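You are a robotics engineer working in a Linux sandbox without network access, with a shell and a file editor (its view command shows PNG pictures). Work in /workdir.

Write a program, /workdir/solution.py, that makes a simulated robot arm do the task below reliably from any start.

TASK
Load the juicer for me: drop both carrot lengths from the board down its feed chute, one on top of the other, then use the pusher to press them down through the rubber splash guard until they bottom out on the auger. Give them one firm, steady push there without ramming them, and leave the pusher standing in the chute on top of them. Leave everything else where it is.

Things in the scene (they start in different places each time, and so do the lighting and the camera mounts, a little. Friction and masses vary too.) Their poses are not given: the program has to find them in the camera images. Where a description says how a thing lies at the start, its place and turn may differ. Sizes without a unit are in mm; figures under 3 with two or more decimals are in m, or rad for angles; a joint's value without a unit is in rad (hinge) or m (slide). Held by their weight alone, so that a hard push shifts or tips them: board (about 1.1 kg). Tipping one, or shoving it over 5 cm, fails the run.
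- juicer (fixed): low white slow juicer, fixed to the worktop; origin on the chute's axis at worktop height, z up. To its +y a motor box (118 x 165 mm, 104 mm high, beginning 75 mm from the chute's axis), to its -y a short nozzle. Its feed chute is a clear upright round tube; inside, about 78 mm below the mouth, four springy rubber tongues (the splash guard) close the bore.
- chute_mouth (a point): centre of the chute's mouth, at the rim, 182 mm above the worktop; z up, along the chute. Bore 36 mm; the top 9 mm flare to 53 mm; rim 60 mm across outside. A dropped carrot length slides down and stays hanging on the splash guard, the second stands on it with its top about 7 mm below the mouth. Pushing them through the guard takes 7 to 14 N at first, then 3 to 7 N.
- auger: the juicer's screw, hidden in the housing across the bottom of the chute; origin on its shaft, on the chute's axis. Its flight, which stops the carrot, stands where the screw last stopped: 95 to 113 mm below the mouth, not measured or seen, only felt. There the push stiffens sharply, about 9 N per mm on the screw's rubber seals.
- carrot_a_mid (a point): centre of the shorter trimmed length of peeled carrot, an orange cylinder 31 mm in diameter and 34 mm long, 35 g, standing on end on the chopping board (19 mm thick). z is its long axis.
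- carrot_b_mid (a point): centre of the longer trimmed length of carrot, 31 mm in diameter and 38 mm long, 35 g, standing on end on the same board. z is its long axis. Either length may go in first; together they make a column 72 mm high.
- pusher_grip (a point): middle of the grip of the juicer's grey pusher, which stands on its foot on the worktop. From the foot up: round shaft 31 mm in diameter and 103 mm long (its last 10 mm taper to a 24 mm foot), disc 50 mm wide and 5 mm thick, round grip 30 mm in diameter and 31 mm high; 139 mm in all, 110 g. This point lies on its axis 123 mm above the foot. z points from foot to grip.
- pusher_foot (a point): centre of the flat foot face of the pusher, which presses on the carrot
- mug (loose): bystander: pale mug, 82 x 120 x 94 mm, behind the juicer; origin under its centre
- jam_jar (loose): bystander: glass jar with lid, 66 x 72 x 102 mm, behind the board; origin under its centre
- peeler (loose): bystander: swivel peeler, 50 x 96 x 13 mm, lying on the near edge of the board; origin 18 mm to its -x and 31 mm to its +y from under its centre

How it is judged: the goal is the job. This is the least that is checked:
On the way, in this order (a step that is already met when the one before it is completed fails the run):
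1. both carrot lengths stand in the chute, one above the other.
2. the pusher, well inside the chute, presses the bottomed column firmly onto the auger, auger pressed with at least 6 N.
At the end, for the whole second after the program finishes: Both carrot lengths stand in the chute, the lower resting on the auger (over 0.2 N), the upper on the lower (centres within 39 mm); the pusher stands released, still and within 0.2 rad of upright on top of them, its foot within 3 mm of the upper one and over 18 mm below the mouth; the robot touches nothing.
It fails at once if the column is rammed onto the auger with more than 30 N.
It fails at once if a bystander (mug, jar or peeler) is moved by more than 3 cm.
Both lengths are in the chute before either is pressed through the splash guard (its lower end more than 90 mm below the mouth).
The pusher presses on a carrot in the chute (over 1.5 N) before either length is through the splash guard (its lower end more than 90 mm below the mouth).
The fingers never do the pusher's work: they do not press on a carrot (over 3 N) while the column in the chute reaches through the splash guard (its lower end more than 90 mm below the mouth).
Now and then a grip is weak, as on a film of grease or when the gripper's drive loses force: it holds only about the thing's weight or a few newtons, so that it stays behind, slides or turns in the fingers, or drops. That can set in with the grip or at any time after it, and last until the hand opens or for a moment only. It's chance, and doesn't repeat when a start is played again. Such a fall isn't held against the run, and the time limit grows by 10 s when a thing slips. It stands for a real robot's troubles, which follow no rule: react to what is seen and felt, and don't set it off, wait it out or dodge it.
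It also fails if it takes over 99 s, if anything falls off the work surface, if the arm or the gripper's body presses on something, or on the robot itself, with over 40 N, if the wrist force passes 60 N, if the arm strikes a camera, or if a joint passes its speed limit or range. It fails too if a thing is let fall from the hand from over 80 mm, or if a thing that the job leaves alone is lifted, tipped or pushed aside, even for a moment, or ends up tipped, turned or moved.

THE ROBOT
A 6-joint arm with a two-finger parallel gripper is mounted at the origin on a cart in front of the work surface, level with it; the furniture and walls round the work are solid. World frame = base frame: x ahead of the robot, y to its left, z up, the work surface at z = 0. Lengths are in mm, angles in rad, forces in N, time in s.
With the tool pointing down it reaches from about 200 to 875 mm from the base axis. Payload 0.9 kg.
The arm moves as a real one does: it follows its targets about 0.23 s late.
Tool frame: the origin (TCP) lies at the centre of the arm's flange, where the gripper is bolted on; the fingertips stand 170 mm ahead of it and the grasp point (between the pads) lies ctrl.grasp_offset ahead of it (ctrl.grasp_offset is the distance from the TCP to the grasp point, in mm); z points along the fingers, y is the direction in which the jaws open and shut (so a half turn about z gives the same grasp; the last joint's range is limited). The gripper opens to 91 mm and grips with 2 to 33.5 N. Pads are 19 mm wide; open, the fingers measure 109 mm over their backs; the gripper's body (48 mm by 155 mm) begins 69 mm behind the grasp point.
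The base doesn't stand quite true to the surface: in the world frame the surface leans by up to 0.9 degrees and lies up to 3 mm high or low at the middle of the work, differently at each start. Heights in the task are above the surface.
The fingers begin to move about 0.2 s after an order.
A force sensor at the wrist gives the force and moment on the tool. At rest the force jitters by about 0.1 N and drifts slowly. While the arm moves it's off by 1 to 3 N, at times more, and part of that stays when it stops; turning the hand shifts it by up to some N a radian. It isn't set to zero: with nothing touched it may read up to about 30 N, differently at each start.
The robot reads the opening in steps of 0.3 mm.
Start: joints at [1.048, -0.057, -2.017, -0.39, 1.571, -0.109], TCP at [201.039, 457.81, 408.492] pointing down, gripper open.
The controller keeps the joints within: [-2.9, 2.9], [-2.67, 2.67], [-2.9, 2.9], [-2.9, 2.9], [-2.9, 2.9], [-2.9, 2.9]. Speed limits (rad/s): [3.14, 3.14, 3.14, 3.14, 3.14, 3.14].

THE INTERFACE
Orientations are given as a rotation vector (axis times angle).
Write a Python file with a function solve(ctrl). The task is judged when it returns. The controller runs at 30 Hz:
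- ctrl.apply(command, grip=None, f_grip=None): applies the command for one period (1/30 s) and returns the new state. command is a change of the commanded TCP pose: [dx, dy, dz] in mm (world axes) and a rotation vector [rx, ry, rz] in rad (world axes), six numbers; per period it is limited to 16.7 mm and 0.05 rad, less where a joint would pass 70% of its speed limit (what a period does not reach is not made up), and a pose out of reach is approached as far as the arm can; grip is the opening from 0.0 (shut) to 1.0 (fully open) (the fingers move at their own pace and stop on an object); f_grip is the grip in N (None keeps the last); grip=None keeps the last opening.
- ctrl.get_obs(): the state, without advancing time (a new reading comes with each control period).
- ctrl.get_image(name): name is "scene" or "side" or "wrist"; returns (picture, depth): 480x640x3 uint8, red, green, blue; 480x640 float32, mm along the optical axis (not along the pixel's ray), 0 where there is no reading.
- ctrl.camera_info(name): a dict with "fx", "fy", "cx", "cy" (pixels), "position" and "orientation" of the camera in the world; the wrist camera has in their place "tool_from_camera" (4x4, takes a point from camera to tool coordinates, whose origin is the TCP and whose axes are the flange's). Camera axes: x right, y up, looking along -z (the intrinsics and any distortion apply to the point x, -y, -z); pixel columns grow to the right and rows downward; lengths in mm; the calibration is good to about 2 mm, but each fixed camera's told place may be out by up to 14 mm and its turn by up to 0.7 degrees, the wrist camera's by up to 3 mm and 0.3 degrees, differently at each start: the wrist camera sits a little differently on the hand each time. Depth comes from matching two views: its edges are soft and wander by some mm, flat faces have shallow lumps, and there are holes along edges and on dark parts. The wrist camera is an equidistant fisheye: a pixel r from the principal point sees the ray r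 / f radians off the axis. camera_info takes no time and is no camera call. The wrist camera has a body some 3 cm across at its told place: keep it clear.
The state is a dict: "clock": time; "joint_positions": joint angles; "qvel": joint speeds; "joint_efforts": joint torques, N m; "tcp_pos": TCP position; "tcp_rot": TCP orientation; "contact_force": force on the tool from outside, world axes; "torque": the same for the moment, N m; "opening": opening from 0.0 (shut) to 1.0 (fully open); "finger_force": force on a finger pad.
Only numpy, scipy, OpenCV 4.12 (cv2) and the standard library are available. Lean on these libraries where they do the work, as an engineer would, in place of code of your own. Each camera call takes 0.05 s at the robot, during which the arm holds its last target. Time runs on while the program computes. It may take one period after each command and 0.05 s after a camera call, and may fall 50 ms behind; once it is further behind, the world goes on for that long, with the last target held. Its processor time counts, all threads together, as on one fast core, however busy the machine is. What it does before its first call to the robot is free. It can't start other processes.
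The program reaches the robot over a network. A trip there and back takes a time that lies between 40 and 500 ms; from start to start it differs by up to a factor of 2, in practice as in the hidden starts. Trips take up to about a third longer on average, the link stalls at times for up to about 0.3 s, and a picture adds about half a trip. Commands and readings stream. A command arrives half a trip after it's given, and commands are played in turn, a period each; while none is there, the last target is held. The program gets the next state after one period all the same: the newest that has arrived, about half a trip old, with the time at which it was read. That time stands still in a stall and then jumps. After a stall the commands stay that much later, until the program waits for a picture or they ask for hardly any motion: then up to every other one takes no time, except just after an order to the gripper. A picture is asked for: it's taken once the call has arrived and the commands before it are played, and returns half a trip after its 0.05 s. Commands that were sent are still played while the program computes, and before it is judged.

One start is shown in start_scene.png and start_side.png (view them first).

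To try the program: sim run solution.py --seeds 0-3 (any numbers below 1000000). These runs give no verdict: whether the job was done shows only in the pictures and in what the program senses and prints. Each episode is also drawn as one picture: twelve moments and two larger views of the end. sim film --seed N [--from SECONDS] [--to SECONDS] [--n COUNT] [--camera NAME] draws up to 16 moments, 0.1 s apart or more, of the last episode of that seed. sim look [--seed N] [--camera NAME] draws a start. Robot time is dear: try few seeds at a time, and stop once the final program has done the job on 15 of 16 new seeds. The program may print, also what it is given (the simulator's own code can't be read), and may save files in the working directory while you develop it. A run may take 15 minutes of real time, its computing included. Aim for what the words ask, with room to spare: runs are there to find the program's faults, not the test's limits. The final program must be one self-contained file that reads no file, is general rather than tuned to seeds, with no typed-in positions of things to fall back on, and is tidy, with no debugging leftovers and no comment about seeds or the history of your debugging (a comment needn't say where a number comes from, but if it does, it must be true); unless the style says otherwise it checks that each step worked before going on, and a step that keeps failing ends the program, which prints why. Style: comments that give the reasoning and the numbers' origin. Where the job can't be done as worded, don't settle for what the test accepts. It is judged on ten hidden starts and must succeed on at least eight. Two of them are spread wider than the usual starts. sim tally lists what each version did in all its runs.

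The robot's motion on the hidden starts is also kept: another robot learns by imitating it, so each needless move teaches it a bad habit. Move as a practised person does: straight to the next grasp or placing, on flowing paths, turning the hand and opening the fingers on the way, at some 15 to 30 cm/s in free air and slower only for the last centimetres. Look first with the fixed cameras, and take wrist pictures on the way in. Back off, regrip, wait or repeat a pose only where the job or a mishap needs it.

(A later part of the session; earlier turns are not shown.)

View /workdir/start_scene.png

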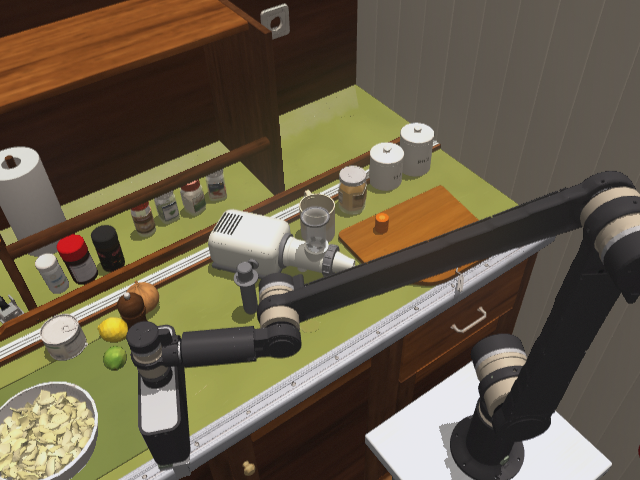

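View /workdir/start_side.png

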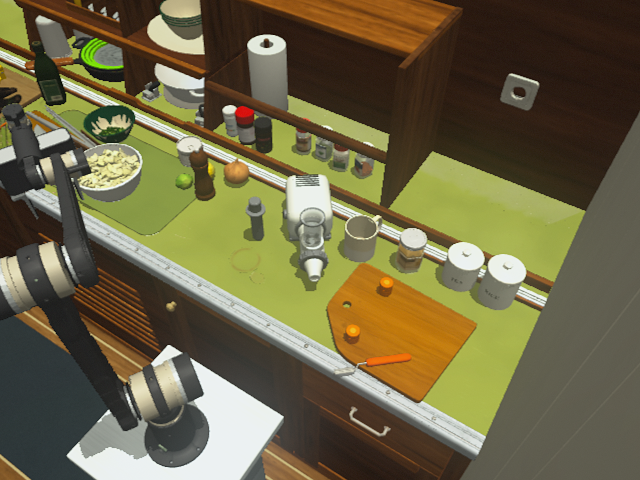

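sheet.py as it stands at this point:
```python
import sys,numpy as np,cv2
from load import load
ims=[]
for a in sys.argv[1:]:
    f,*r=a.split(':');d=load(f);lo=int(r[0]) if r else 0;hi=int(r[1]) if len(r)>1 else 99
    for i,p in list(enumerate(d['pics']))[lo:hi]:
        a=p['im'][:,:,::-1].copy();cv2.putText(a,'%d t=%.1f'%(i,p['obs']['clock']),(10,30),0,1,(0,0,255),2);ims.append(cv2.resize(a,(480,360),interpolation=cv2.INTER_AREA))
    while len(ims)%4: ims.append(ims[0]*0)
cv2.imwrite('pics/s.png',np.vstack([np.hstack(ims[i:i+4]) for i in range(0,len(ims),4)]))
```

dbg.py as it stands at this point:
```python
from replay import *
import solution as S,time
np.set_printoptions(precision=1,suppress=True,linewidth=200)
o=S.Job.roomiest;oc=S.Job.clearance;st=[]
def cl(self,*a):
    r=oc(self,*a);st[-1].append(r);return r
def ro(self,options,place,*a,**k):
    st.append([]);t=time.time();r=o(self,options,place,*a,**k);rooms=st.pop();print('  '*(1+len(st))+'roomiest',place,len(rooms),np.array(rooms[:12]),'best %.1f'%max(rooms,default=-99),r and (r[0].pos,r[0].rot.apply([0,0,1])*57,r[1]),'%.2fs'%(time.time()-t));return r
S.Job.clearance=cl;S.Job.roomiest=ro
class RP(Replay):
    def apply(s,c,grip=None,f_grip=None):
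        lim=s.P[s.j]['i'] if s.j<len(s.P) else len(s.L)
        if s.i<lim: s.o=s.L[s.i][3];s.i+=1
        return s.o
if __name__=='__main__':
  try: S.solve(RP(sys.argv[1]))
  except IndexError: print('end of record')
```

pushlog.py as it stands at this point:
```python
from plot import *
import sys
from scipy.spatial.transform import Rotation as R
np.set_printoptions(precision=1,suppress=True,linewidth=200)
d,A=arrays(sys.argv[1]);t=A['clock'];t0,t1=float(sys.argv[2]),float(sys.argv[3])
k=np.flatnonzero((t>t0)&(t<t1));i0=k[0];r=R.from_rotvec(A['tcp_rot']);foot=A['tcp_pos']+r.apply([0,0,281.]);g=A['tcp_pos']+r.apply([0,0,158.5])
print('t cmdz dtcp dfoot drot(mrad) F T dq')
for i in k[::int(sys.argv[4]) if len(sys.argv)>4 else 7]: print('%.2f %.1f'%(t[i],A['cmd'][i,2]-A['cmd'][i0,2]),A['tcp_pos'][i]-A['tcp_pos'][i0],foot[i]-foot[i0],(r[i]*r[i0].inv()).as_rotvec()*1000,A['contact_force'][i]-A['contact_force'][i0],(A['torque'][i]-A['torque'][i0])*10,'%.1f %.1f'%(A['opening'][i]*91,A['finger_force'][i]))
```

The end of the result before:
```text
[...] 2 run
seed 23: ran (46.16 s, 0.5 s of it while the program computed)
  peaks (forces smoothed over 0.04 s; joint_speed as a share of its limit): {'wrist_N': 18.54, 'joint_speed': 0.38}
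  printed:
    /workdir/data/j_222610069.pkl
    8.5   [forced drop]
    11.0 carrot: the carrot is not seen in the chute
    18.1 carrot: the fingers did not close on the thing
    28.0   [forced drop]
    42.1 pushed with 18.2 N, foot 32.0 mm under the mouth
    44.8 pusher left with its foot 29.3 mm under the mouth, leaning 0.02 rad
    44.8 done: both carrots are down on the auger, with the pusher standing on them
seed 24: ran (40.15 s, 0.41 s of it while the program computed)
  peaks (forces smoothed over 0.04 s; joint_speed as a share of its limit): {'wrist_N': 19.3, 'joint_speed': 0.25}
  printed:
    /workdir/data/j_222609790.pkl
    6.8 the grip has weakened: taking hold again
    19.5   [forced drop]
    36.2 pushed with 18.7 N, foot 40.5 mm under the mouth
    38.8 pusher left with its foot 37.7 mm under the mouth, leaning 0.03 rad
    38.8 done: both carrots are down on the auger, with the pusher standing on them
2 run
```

```bash
cd /workdir; python3 sheet.py data/i_222447100.pkl:6:14 data/j_222610069.pkl:2:10; python3 dbg.py data/i_222447100.pkl;python3 dbg.py data/j_222610069.pkl; python3 plot.py data/i_222447100.pkl 22 52; python3 pushlog.py data/j_222609790.pkl 36 38.5 3
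```

View /workdir/pics/s.png

View /workdir/pics/p.png

```text
  roomiest [ 409.6 -208.    35. ] 1 [14.6] best 14.6 (array([ 409.6, -208. ,   45.5]), array([ -0.7,  -0.3, -57. ]), 56.0) 0.01s
carrot: the thing slipped out of the fingers
  roomiest [ 406.4 -209.2   35.3] 1 [12.] best 12.0 (array([ 406.4, -209.1,   45.8]), array([ -0.7,  -0.3, -57. ]), 56.0) 0.01s
  roomiest [ 579.6 -351.7   38.1] 1 [37.9] best 37.9 (array([ 579.7, -351.5,   48.6]), array([ -0.7,  -0.3, -57. ]), 56.0) 0.01s
carrot: the carrot is not seen in the chute
  roomiest [512.5  18.3 181.5] 12 [ 2.9  2.9  2.9  2.9  2.9 -inf  2.3  2.3  2.3  2.3  2.3 -inf] best 2.9 None 0.02s
    roomiest [ 579.6 -351.9   17.9] 18 [ 6.7  6.5  6.9  6.3 -inf  6.2 -inf  6.1 -inf  6.1 -inf  6.2] best 7.0 (array([ 580.3, -351.5,   61. ]), array([ -0.7,  -0.3, -57. ]), 56.0) 0.04s
    roomiest [ 579.6 -351.9   17.9] 18 [ 6.7  6.5  6.9 -inf  7.1 -inf  7.3 -inf  7.4 -inf  7.4 -inf] best 7.4 (array([ 580.3, -351.5,   61. ]), array([ -0.7,  -0.3, -57. ]), 56.0) 0.05s
    roomiest [ 579.6 -351.9   17.9] 18 [6.7 6.5 6.9 6.3 7.1 6.2 7.3 7.4 6.1 6.1 7.4 6.2] best 7.4 (array([ 580.3, -351.5,   61. ]), array([ -0.7,  -0.3, -57. ]), 56.0) 0.05s
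    roomiest [ 579.6 -351.9   17.9] 18 [ 6.7  6.5  6.9  6.3 -inf  6.2 -inf  6.1 -inf  6.1 -inf  6.2] best 7.0 (array([ 580.4, -351.5,   63.3]), array([  2.9,  16.1, -54.6]), 56.0) 0.04s
    roomiest [ 579.6 -351.9   17.9] 18 [ 6.7  6.5  6.8  6.3 -inf  6.2 -inf  6.1 -inf  6.1 -inf  6.2] best 7.2 (array([ 580.4, -351.5,   63.3]), array([ -4.3, -16.8, -54.3]), 56.0) 0.04s
    roomiest [ 579.6 -351.9   17.9] 18 [6.7 6.5 6.9 6.3 7.1 6.2 7.3 6.1 7.4 6.1 7.4 6.2] best 7.4 (array([ 580.4, -351.5,   63.3]), array([  5.7,  15.2, -54.6]), 56.0) 0.05s
    roomiest [ 579.6 -351.9   17.9] 18 [ 6.7  6.5 -inf  6.3 -inf  6.2 -inf  6.1 -inf  6.1 -inf  6.2] best 6.7 (array([ 580.4, -351.5,   64.4]), array([ 17.9,  28.9, -45.8]), 56.0) 0.04s
    roomiest [ 579.6 -351.9   17.9] 18 [  6.8   6.6   7.    6.4   7.2   6.2   7.3   6.2  -6.1   6.2 -12.3  -inf] best 7.3 (array([ 580.7, -351.4,   73.9]), array([  4.4,  26.3, -50.4]), 56.0) 0.04s
    roomiest [ 579.6 -351.9   17.9] 18 [  6.8   7.    6.6   6.4   7.2   6.2  -1.2   6.2 -23.6   6.2 -29.7  -inf] best 7.2 (array([ 580.7, -351.3,   74.9]), array([ 31.3,  21.8, -42.3]), 56.0) 0.04s
    roomiest [ 579.6 -351.9   17.9] 18 [ -8.7 -26.8  -9.6 -26.5 -12.6 -10.4 -12.3   6.2 -12.6   6.2 -15.6   6.3] best 6.3 (array([ 580.7, -351.3,   74.9]), array([ 38.2,   0.1, -42.3]), 56.0) 0.04s
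    roomiest [ 579.6 -351.9   17.9] 18 [  6.8   6.5   7.    6.4   7.2   6.2  -3.6   6.2 -10.9   6.2 -10.6   6.3] best 7.2 (array([ 580.6, -351.4,   71.8]), array([ -3.6,  21.7, -52.6]), 56.0) 0.04s
  roomiest [512.5  18.3 181.5] 275 [ 1.5 -inf  1.5  1.7  2.3  2.9 -inf -inf -inf  2.3  3.5  2.8] best 8.8 (array([512.9,  18.4, 209.1]), array([ 11.2,  18.4, -52.8]), 44.0) 0.86s
carrot: the fingers did not close on the thing
  roomiest [513.1  18.3 182.1] 16 [ 3.7  3.5  3.4 -inf  3.7  3.5 -inf -inf  2.4  2.6  2.5 -inf] best 3.7 None 0.02s
    roomiest [ 579.6 -351.9   17.9] 18 [ 7.   6.8  7.3  6.6 -inf  6.4 -inf  6.3 -inf  6.3 -inf  6.4] best 7.5 (array([ 580.3, -351.5,   61.1]), array([ -0.7,  -0.3, -57. ]), 56.0) 0.05s
    roomiest [ 579.6 -351.9   17.9] 18 [7.  6.8 7.3 6.6 7.5 6.4 7.7 6.3 7.8 6.3 7.8 6.4] best 7.8 (array([ 580.3, -351.5,   61.1]), array([ -0.7,  -0.3, -57. ]), 56.0) 0.05s
    roomiest [ 579.6 -351.9   17.9] 18 [ 7.   7.3  6.8  6.6 -inf  6.4 -inf  6.3 -inf  6.3 -inf  6.4] best 7.3 (array([ 580.4, -351.5,   63.4]), array([  2.6,  16.2, -54.6]), 56.0) 0.04s
    roomiest [ 579.6 -351.9   17.9] 18 [7.  6.8 7.3 6.6 7.5 6.4 7.7 6.3 7.8 6.3 7.8 6.4] best 7.8 (array([ 580.4, -351.5,   63.4]), array([  5.4,  15.4, -54.6]), 56.0) 0.05s
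    roomiest [ 579.6 -351.9   17.9] 18 [7.  7.3 6.3 6.6 7.5 6.4 7.7 6.3 7.8 6.3 7.8 6.4] best 7.8 (array([ 580.4, -351.5,   63.4]), array([ -6.8, -16. , -54.3]), 56.0) 0.05s
    roomiest [ 579.6 -351.9   17.9] 18 [ 7.   6.8 -inf  6.6 -inf  6.4 -inf  6.3 -inf  6.4 -inf  6.5] best 7.0 (array([ 580.4, -351.5,   64.5]), array([ 17.3,  29.2, -45.8]), 56.0) 0.04s
    roomiest [ 579.6 -351.9   17.9] 18 [ -2.5   2.1  -1.8  -9.4  -inf  -6.9  -inf -11.4  -inf -10.8  -inf   0.3] best 7.6 (array([ 580.4, -351.5,   64.5]), array([ 17.3,  29.2, -45.8]), 56.0) 0.05s
    roomiest [ 579.6 -351.9   17.9] 18 [  7.1   6.8   7.3   6.6   7.6   6.5   7.7   6.4  -7.1   6.4 -12.9  -inf] best 7.7 (array([ 580.7, -351.4,   74. ]), array([  3.9,  26.4, -50.4]), 56.0) 0.04s
    roomiest [ 579.6 -351.9   17.9] 18 [  7.1   7.3   6.8   6.6   7.6   6.5  -2.8   6.4 -24.5   6.4 -29.2  -inf] best 7.6 (array([ 580.7, -351.3,   75.1]), array([ 30.8,  22.5, -42.3]), 56.0) 0.04s
    roomiest [ 579.6 -351.9   17.9] 18 [  7.1   6.8   7.3   6.6   7.6   6.5   7.7   6.4   0.6  -inf -23.5  -inf] best 7.7 (array([ 580.7, -351.3,   75.1]), array([ 31.8,  21.1, -42.3]), 56.0) 0.04s
    roomiest [ 579.6 -351.9   17.9] 18 [ -inf  -inf  -inf   6.6  -inf   6.5  -inf   6.4   0.6   6.4 -23.5   3.3] best 6.6 (array([ 580.7, -351.3,   75.1]), array([ 14.9, -35.8, -41.8]), 56.0) 0.04s
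    roomiest [ 579.6 -351.9   17.9] 18 [  7.1   6.8   7.3   6.6   7.6   6.5  -4.6   6.4 -10.5   6.4 -11.1   6.5] best 7.6 (array([ 580.6, -351.4,   71.9]), array([ -4.1,  21.6, -52.6]), 56.0) 0.04s
  roomiest [513.1  18.3 182.1] 275 [ 1.5 -inf  1.5  1.8  2.8  2.7 -inf -inf  2.7  2.8  3.2  3.3] best 9.0 (array([513.4,  18.4, 209.5]), array([ 10.8,  18.7, -52.8]), 44.0) 0.91s
carrot: the fingers did not close on the thing
  roomiest [513.4  18.2 182.4] 16 [ 3.7  3.6  3.4 -inf  3.7  3.6 -inf -inf  2.3  2.7  2.7 -inf] best 3.7 None 0.05s
    roomiest [ 579.6 -351.9   17.9] 18 [ 7.1  6.8  7.4  6.6 -inf  6.4 -inf  6.4 -inf  6.4 -inf  6.5] best 7.6 (array([ 580.3, -351.5,   60.9]), array([ -0.7,  -0.3, -57. ]), 56.0) 0.04s
    roomiest [ 579.6 -351.9   17.9] 18 [7.1 6.8 7.4 6.6 7.6 6.4 7.7 6.4 7.8 6.4 7.9 6.5] best 7.9 (array([ 580.3, -351.5,   60.9]), array([ -0.7,  -0.3, -57. ]), 56.0) 0.05s
    roomiest [ 579.6 -351.9   17.9] 18 [ 7.1  7.4  6.8  6.6 -inf  6.5 -inf  6.4 -inf  6.4 -inf  6.5] best 7.4 (array([ 580.4, -351.5,   63.2]), array([  2.5,  16.2, -54.6]), 56.0) 0.04s
    roomiest [ 579.6 -351.9   17.9] 18 [ 7.1  7.4  6.8  6.6  7.6 -inf  6.8 -inf  7.9 -inf  7.9 -inf] best 7.9 (array([ 580.4, -351.5,   63.2]), array([-16.5,   5.7, -54.3]), 56.0) 0.05s
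    roomiest [ 579.6 -351.9   17.9] 18 [7.1 6.8 7.4 6.6 7.6 6.4 7.8 6.4 7.9 6.4 7.9 6.5] best 7.9 (array([ 580.4, -351.5,   63.2]), array([  5.3,  15.4, -54.6]), 56.0) 0.05s
    roomiest [ 579.6 -351.9   17.9] 18 [7.1 6.1 7.4 6.6 7.6 6.5 7.8 6.4 7.9 6.4 7.9 6.5] best 7.9 (array([ 580.4, -351.5,   63.2]), array([ -6.7, -16.1, -54.3]), 56.0) 0.05s
    roomiest [ 579.6 -351.9   17.9] 18 [ 7.1  6.9  7.4  6.6  7.6  3.5  7.8 -4.7  7.9  1.5 -3.  -inf] best 7.9 (array([ 580.4, -351.5,   64.3]), array([ 22. ,  25.8, -45.8]), 56.0) 0.05s
    roomiest [ 579.6 -351.9   17.9] 18 [  7.2   6.9   7.4   6.7   7.6   6.5   7.8   6.4  -7.6   6.4 -12.4  -inf] best 7.8 (array([ 580.7, -351.4,   73.8]), array([  3.7,  26.4, -50.4]), 56.0) 0.04s
    roomiest [ 579.6 -351.9   17.9] 18 [  7.2   6.9   7.4   6.7   7.7   6.5  -3.3   6.4 -24.8   6.5 -29.   -inf] best 7.7 (array([ 580.7, -351.3,   74.8]), array([ 30.7,  22.7, -42.3]), 56.0) 0.04s
    roomiest [ 579.6 -351.9   17.9] 18 [  7.2   7.4   6.9   6.7   7.7   6.5   7.8   6.4   0.1  -inf -23.5  -inf] best 7.8 (array([ 580.7, -351.3,   74.8]), array([ 31.7,  21.3, -42.3]), 56.0) 0.05s
    roomiest [ 579.6 -351.9   17.9] 18 [ -inf  -inf  -inf   6.7  -inf   6.5  -inf   6.4   0.1   6.5 -23.5   3.1] best 6.7 (array([ 580.7, -351.3,   74.8]), array([ 15.1, -35.7, -41.8]), 56.0) 0.04s
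    roomiest [ 579.6 -351.9   17.9] 18 [  7.2   6.9   7.4   6.7   7.6   6.5  -5.    6.4 -10.7   6.4 -11.5   6.5] best 7.6 (array([ 580.6, -351.4,   71.7]), array([ -4.2,  21.6, -52.6]), 56.0) 0.07s
  roomiest [513.4  18.2 182.4] 275 [ 1.4 -inf  1.4  1.7  3.   2.6 -inf -inf  2.6  3.   3.1  3.6] best 9.2 (array([513.8,  18.4, 209.5]), array([ 10.7,  18.7, -52.8]), 44.0) 0.98s
carrot: the fingers did not close on the thing
  roomiest [512.5  18.3 183.1] 16 [ 3.5  3.5  3.4 -inf  3.4 -inf -inf -inf  2.4  2.4  2.6 -inf] best 3.5 None 0.04s
    roomiest [ 579.6 -351.9   17.9] 18 [ 7.1  6.8  7.3  6.6 -inf  6.4 -inf  6.4 -inf  6.4 -inf  6.5] best 7.4 (array([ 580.3, -351.5,   60.1]), array([ -0.7,  -0.3, -57. ]), 56.0) 0.07s
    roomiest [ 579.6 -351.9   17.9] 18 [7.1 6.8 7.3 6.6 7.6 6.4 7.7 6.4 7.8 6.4 7.8 6.5] best 7.8 (array([ 580.3, -351.5,   60.1]), array([ -0.7,  -0.3, -57. ]), 56.0) 0.08s
    roomiest [ 579.6 -351.9   17.9] 18 [ 7.1  6.8  7.3  6.6 -inf  6.4 -inf  6.4 -inf  6.4 -inf  6.5] best 7.4 (array([ 580.4, -351.5,   62.4]), array([  2.8,  16.2, -54.6]), 56.0) 0.06s
    roomiest [ 579.6 -351.9   17.9] 18 [ 7.1  6.8  6.1  6.6 -inf  6.4 -inf  6.4 -inf  6.4 -inf  6.5] best 7.6 (array([ 580.4, -351.5,   62.4]), array([  8.2,  14. , -54.7]), 56.0) 0.06s
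    roomiest [ 579.6 -351.9   17.9] 18 [7.1 6.8 7.3 6.6 7.6 5.7 7.7 6.4 7.8 6.4 7.9 6.5] best 7.9 (array([ 580.4, -351.5,   62.4]), array([  5.6,  15.3, -54.6]), 56.0) 0.08s
    roomiest [ 579.6 -351.9   17.9] 18 [ 7.1 -inf  6.8  6.6 -inf  6.5 -inf  6.4 -inf  6.4 -inf  6.5] best 7.1 (array([ 580.4, -351.5,   63.5]), array([ 17.6,  29. , -45.8]), 56.0) 0.05s
    roomiest [ 579.6 -351.9   17.9] 18 [ -3.    1.8  -2.7 -10.1  -inf  -6.5  -inf -12.6  -inf -12.   -inf  -0.7] best 7.6 (array([ 580.4, -351.5,   63.5]), array([ 17.6,  29. , -45.8]), 56.0) 0.04s
    roomiest [ 579.6 -351.9   17.9] 18 [  7.1   6.9   7.4   6.7   7.6   6.5   7.8   6.4  -7.2   6.4 -12.   -inf] best 7.8 (array([ 580.7, -351.4,   73. ]), array([  4.2,  26.3, -50.4]), 56.0) 0.04s
    roomiest [ 579.6 -351.9   17.9] 18 [  7.1   6.9   7.4   6.7   7.6   6.5  -1.8   6.4 -23.9   6.5 -29.7  -inf] best 7.6 (array([ 580.7, -351.4,   74. ]), array([ 31.1,  22.1, -42.3]), 56.0) 0.04s
    roomiest [ 579.6 -351.9   17.9] 18 [ -9.7 -26.7 -10.1 -26.8 -12.1 -11.  -13.2   6.4 -12.7   6.5 -16.5   6.6] best 6.6 (array([ 580.7, -351.4,   74. ]), array([ 38.2,   0.4, -42.3]), 56.0) 0.05s
    roomiest [ 579.6 -351.9   17.9] 18 [  7.1   6.9   7.4   6.7   7.6   6.5  -4.5   6.4 -11.4   6.4 -11.2   6.5] best 7.6 (array([ 580.6, -351.4,   70.9]), array([ -3.8,  21.7, -52.6]), 56.0) 0.05s
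  roomiest [512.5  18.3 183.1] 275 [ 1.5 -inf  1.5  1.9  2.5  2.8 -inf -inf -inf  2.5  3.4  3.1] best 9.0 (array([512.9,  18.4, 209.5]), array([ 11. ,  18.5, -52.8]), 44.0) 1.06s
carrot: the fingers did not close on the thing
stopped: loading the carrots keeps going wrong
  roomiest [ 541.  -132.    41.1] 1 [36.5] best 36.5 (array([ 541. , -132.1,   51.6]), array([  0.1,  -0.4, -57. ]), 56.0) 0.01s
carrot: the carrot is not seen in the chute
  roomiest [460.6  45.5 184.1] 16 [ 2.9  3.1  3.3 -inf -inf -inf -inf -inf  1.8  2.   2.3 -inf] best 3.3 None 0.01s
    roomiest [ 541.  -132.    20.9] 1 [20.2] best 20.2 (array([ 541. , -131.6,   64.2]), array([  0.1,  -0.4, -57. ]), 56.0) 0.01s
    roomiest [ 541.  -132.    20.9] 1 [34.5] best 34.5 (array([ 541. , -131.6,   64.2]), array([  0.1,  -0.4, -57. ]), 56.0) 0.01s
    roomiest [ 541.  -132.    20.9] 2 [ 8.5 18.7] best 18.7 (array([ 541. , -131.6,   66.5]), array([ -7.6, -15.3, -54.4]), 56.0) 0.01s
    roomiest [ 541.  -132.    20.9] 1 [32.] best 32.0 (array([ 541. , -131.6,   66.5]), array([  2.2,  16.4, -54.6]), 56.0) 0.01s
    roomiest [ 541.  -132.    20.9] 1 [47.4] best 47.4 (array([ 541. , -131.6,   66.5]), array([ 16.8,  -2.5, -54.4]), 56.0) 0.01s
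    roomiest [ 541.  -132.    20.9] 7 [-3.1  1.1 -6.1 -inf  5.3 -inf 17.7] best 17.7 (array([ 541. , -131.5,   67.6]), array([ 27.5, -21.2, -45.2]), 56.0) 0.02s
    roomiest [ 541.  -132.    20.9] 2 [-2.3 12. ] best 12.0 (array([ 540.9, -131.4,   77.1]), array([-26.5,  -5.6, -50.2]), 56.0) 0.01s
    roomiest [ 541.  -132.    20.9] 15 [-16.9  -5.6  -5.3   7.5 -12.3  -inf -12.5 -11.7  -inf  -inf  -inf  -inf] best 47.2 (array([ 540.9, -131.4,   78.1]), array([ 37.4,  10.2, -41.8]), 56.0) 0.03s
    roomiest [ 541.  -132.    20.9] 4 [-6.9  4.5  1.1 31.3] best 31.3 (array([ 540.9, -131.4,   78.1]), array([ 13.4,  36.1, -42. ]), 56.0) 0.02s
    roomiest [ 541.  -132.    20.9] 4 [-6.9  4.5 -inf 31.3] best 31.3 (array([ 540.9, -131.4,   78.1]), array([ 13.4,  36.1, -42. ]), 56.0) 0.02s
    roomiest [ 541.  -132.    20.9] 2 [8.4 9.9] best 9.9 (array([ 540.9, -131.4,   75. ]), array([-19.7,   9.8, -52.6]), 56.0) 0.02s
  roomiest [460.6  45.5 184.1] 272 [-inf  1.2  1.9  1.2 -inf -inf  2.3  2.4  2.9  2.8  2.4  2.3] best 8.5 (array([460.5,  45.7, 211.8]), array([-22. ,   2.5, -52.5]), 44.0) 0.45s
carrot: the fingers did not close on the thing
  roomiest [ 487.8 -225.    38.3] 1 [10.7] best 10.7 (array([ 487.7, -224.9,   48.8]), array([  0.1,  -0.4, -57. ]), 56.0) 0.01s
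  roomiest [472.9 228.2  72.4] 1 [inf] best inf (array([471.6, 230.4, 125.3]), array([  0.1,  -0.4, -57. ]), 56.0) 0.01s
pushed with 18.2 N, foot 32.0 mm under the mouth
pusher left with its foot 29.3 mm under the mouth, leaning 0.02 rad
done: both carrots are down on the auger, with the pusher standing on them
t cmdz dtcp dfoot drot(mrad) F T dq
36.03 0.0 [0. 0. 0.] [0. 0. 0.] [0. 0. 0.] [0. 0. 0.] [0. 0. 0.] 29.3 31.8
36.12 -0.0 [ 0.  -0.1 -0.1] [ 0.2 -0.4 -0.1] [-1.2 -0.7 -0.1] [ 0.2 -0.4 -0.2] [-1.2 -0.1 -0.1] 29.3 31.9
36.24 0.1 [ 0.1 -0.1 -0.1] [ 0.4 -0.4 -0.1] [-1.2 -1.  -0.1] [ 0.2 -0.3  0.2] [-1.   0.  -0.1] 29.3 31.9
36.30 1.5 [ 0.1 -0.1 -0.1] [ 0.4 -0.4 -0.1] [-1.2 -1.  -0.1] [ 0.1 -0.2  0.5] [-1.   0.1 -0.1] 29.3 31.9
36.39 4.6 [ 0.1 -0.1 -0.2] [ 0.4 -0.4 -0.2] [-1.2 -1.  -0.1] [ 0.  -0.2  0.5] [-0.8 -0.1 -0. ] 29.3 31.9
36.53 8.0 [ 0.1 -0.1 -0.3] [ 0.3 -0.4 -0.3] [-1.1 -0.7 -0. ] [-0.1 -0.2  0.2] [-0.9 -0.3  0. ] 29.3 31.9
36.63 11.5 [ 0.1 -0.1 -0.3] [ 0.2 -0.4 -0.3] [-1.  -0.4 -0. ] [ 0.3 -0.2  0. ] [-1.1 -0.4  0. ] 29.3 31.9
36.72 14.8 [ 0.  -0.1 -0.2] [-0.5 -0.2 -0.2] [-0.7  1.9 -0.1] [ 0.6 -0.7 -1.7] [-2.2 -1.7  0. ] 29.3 31.9
36.83 17.2 [ 0.5 -0.2 -0.2] [-1.1 -0.2 -0.2] [ 0.   5.5 -0.1] [ 1.7 -1.1 -3.5] [-2.8 -2.9 -0. ] 29.3 31.9
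36.90 17.7 [ 0.2 -0.2  0. ] [-2.  -0.1 -0. ] [ 0.3  7.8 -0.1] [ 0.9 -1.2 -7.5] [-4.2 -3.5 -0.1] 29.3 31.9
37.02 17.7 [-0.3 -0.1  0.3] [-3.4  0.   0.3] [ 0.4 11.3 -0.1] [  2.2  -2.  -11.6] [-6.  -5.2  0.1] 29.3 31.9
37.14 17.7 [-0.6 -0.1  0.8] [-4.6  0.   0.8] [ 0.3 14.2  0.2] [  3.   -2.3 -15.9] [-8.  -7.4  0.1] 29.3 31.9
37.23 17.7 [-0.8 -0.1  1.1] [-5.2 -0.   1.1] [ 0.3 15.5  0.3] [  3.   -2.3 -17.2] [-8.9 -8.1 -0. ] 29.3 31.9
37.33 17.8 [-0.9 -0.3  1.7] [-5.4 -0.5  1.6] [-0.7 16.1  0.2] [  2.9  -2.9 -19.2] [-10.7  -7.9   0. ] 29.3 31.9
37.42 19.4 [-1.  -0.4  2.4] [-5.2 -0.8  2.4] [-1.3 15.2  0. ] [  2.7  -3.4 -18.9] [-10.8  -7.1   0.1] 31.9 0.0
37.52 25.9 [-0.8 -0.5  4.3] [-4.1 -1.1  4.2] [-2.1 11.5  0. ] [  2.7  -2.9 -18.5] [-10.9  -7.1  -0. ] 45.5 0.0
37.63 37.3 [-0.8 -0.5  5.1] [-3.6 -0.9  5. ] [-1.7 10.   0.1] [  2.2  -2.7 -18.6] [-10.9  -7.1   0. ] 54.8 0.0
37.73 50.2 [-0.8 -0.4  6.2] [-3.6 -0.8  6.2] [-1.2  9.7  0.2] [  2.6  -2.5 -18.8] [-10.9  -7.2  -0. ] 55.9 0.0
37.83 63.2 [-0.8 -0.4  9.6] [-3.6 -0.7  9.6] [-1.   9.8  0.3] [  2.3  -2.7 -18.7] [-10.9  -7.1   0. ] 55.9 0.0
37.93 74.6 [-0.8 -0.5 16.8] [-3.5 -0.8 16.8] [-1.1  9.5  0.6] [  2.6  -2.6 -18.6] [-10.9  -7.    0.1] 55.9 0.0
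38.02 81.1 [-0.7 -0.6 25.2] [-3.2 -0.9 25.2] [-1.1  8.7  0.7] [  2.4  -3.2 -18.8] [-10.8  -7.1   0. ] 55.9 0.0
38.14 82.7 [-0.8 -0.9 39.8] [-3.  -1.2 39.8] [-1.3  7.9  0.7] [  2.2  -3.3 -18. ] [-11.   -7.1   0.1] 55.9 0.0
38.23 82.7 [-0.8 -1.  49.6] [-2.9 -1.5 49.6] [-1.6  7.4  0.7] [  2.   -3.  -18.5] [-10.9  -7.2   0. ] 55.9 0.0
38.34 82.7 [-1.  -1.2 60.6] [-3.  -1.8 60.6] [-2.   7.   0.7] [  2.5  -3.  -18.1] [-11.   -7.1   0.1] 55.9 0.0
38.41 82.7 [-1.2 -1.3 64.6] [-3.2 -1.9 64.5] [-2.   7.3  0.7] [  2.3  -2.6 -18.3] [-10.9  -7.1  -0.1] 55.9 0.0
```

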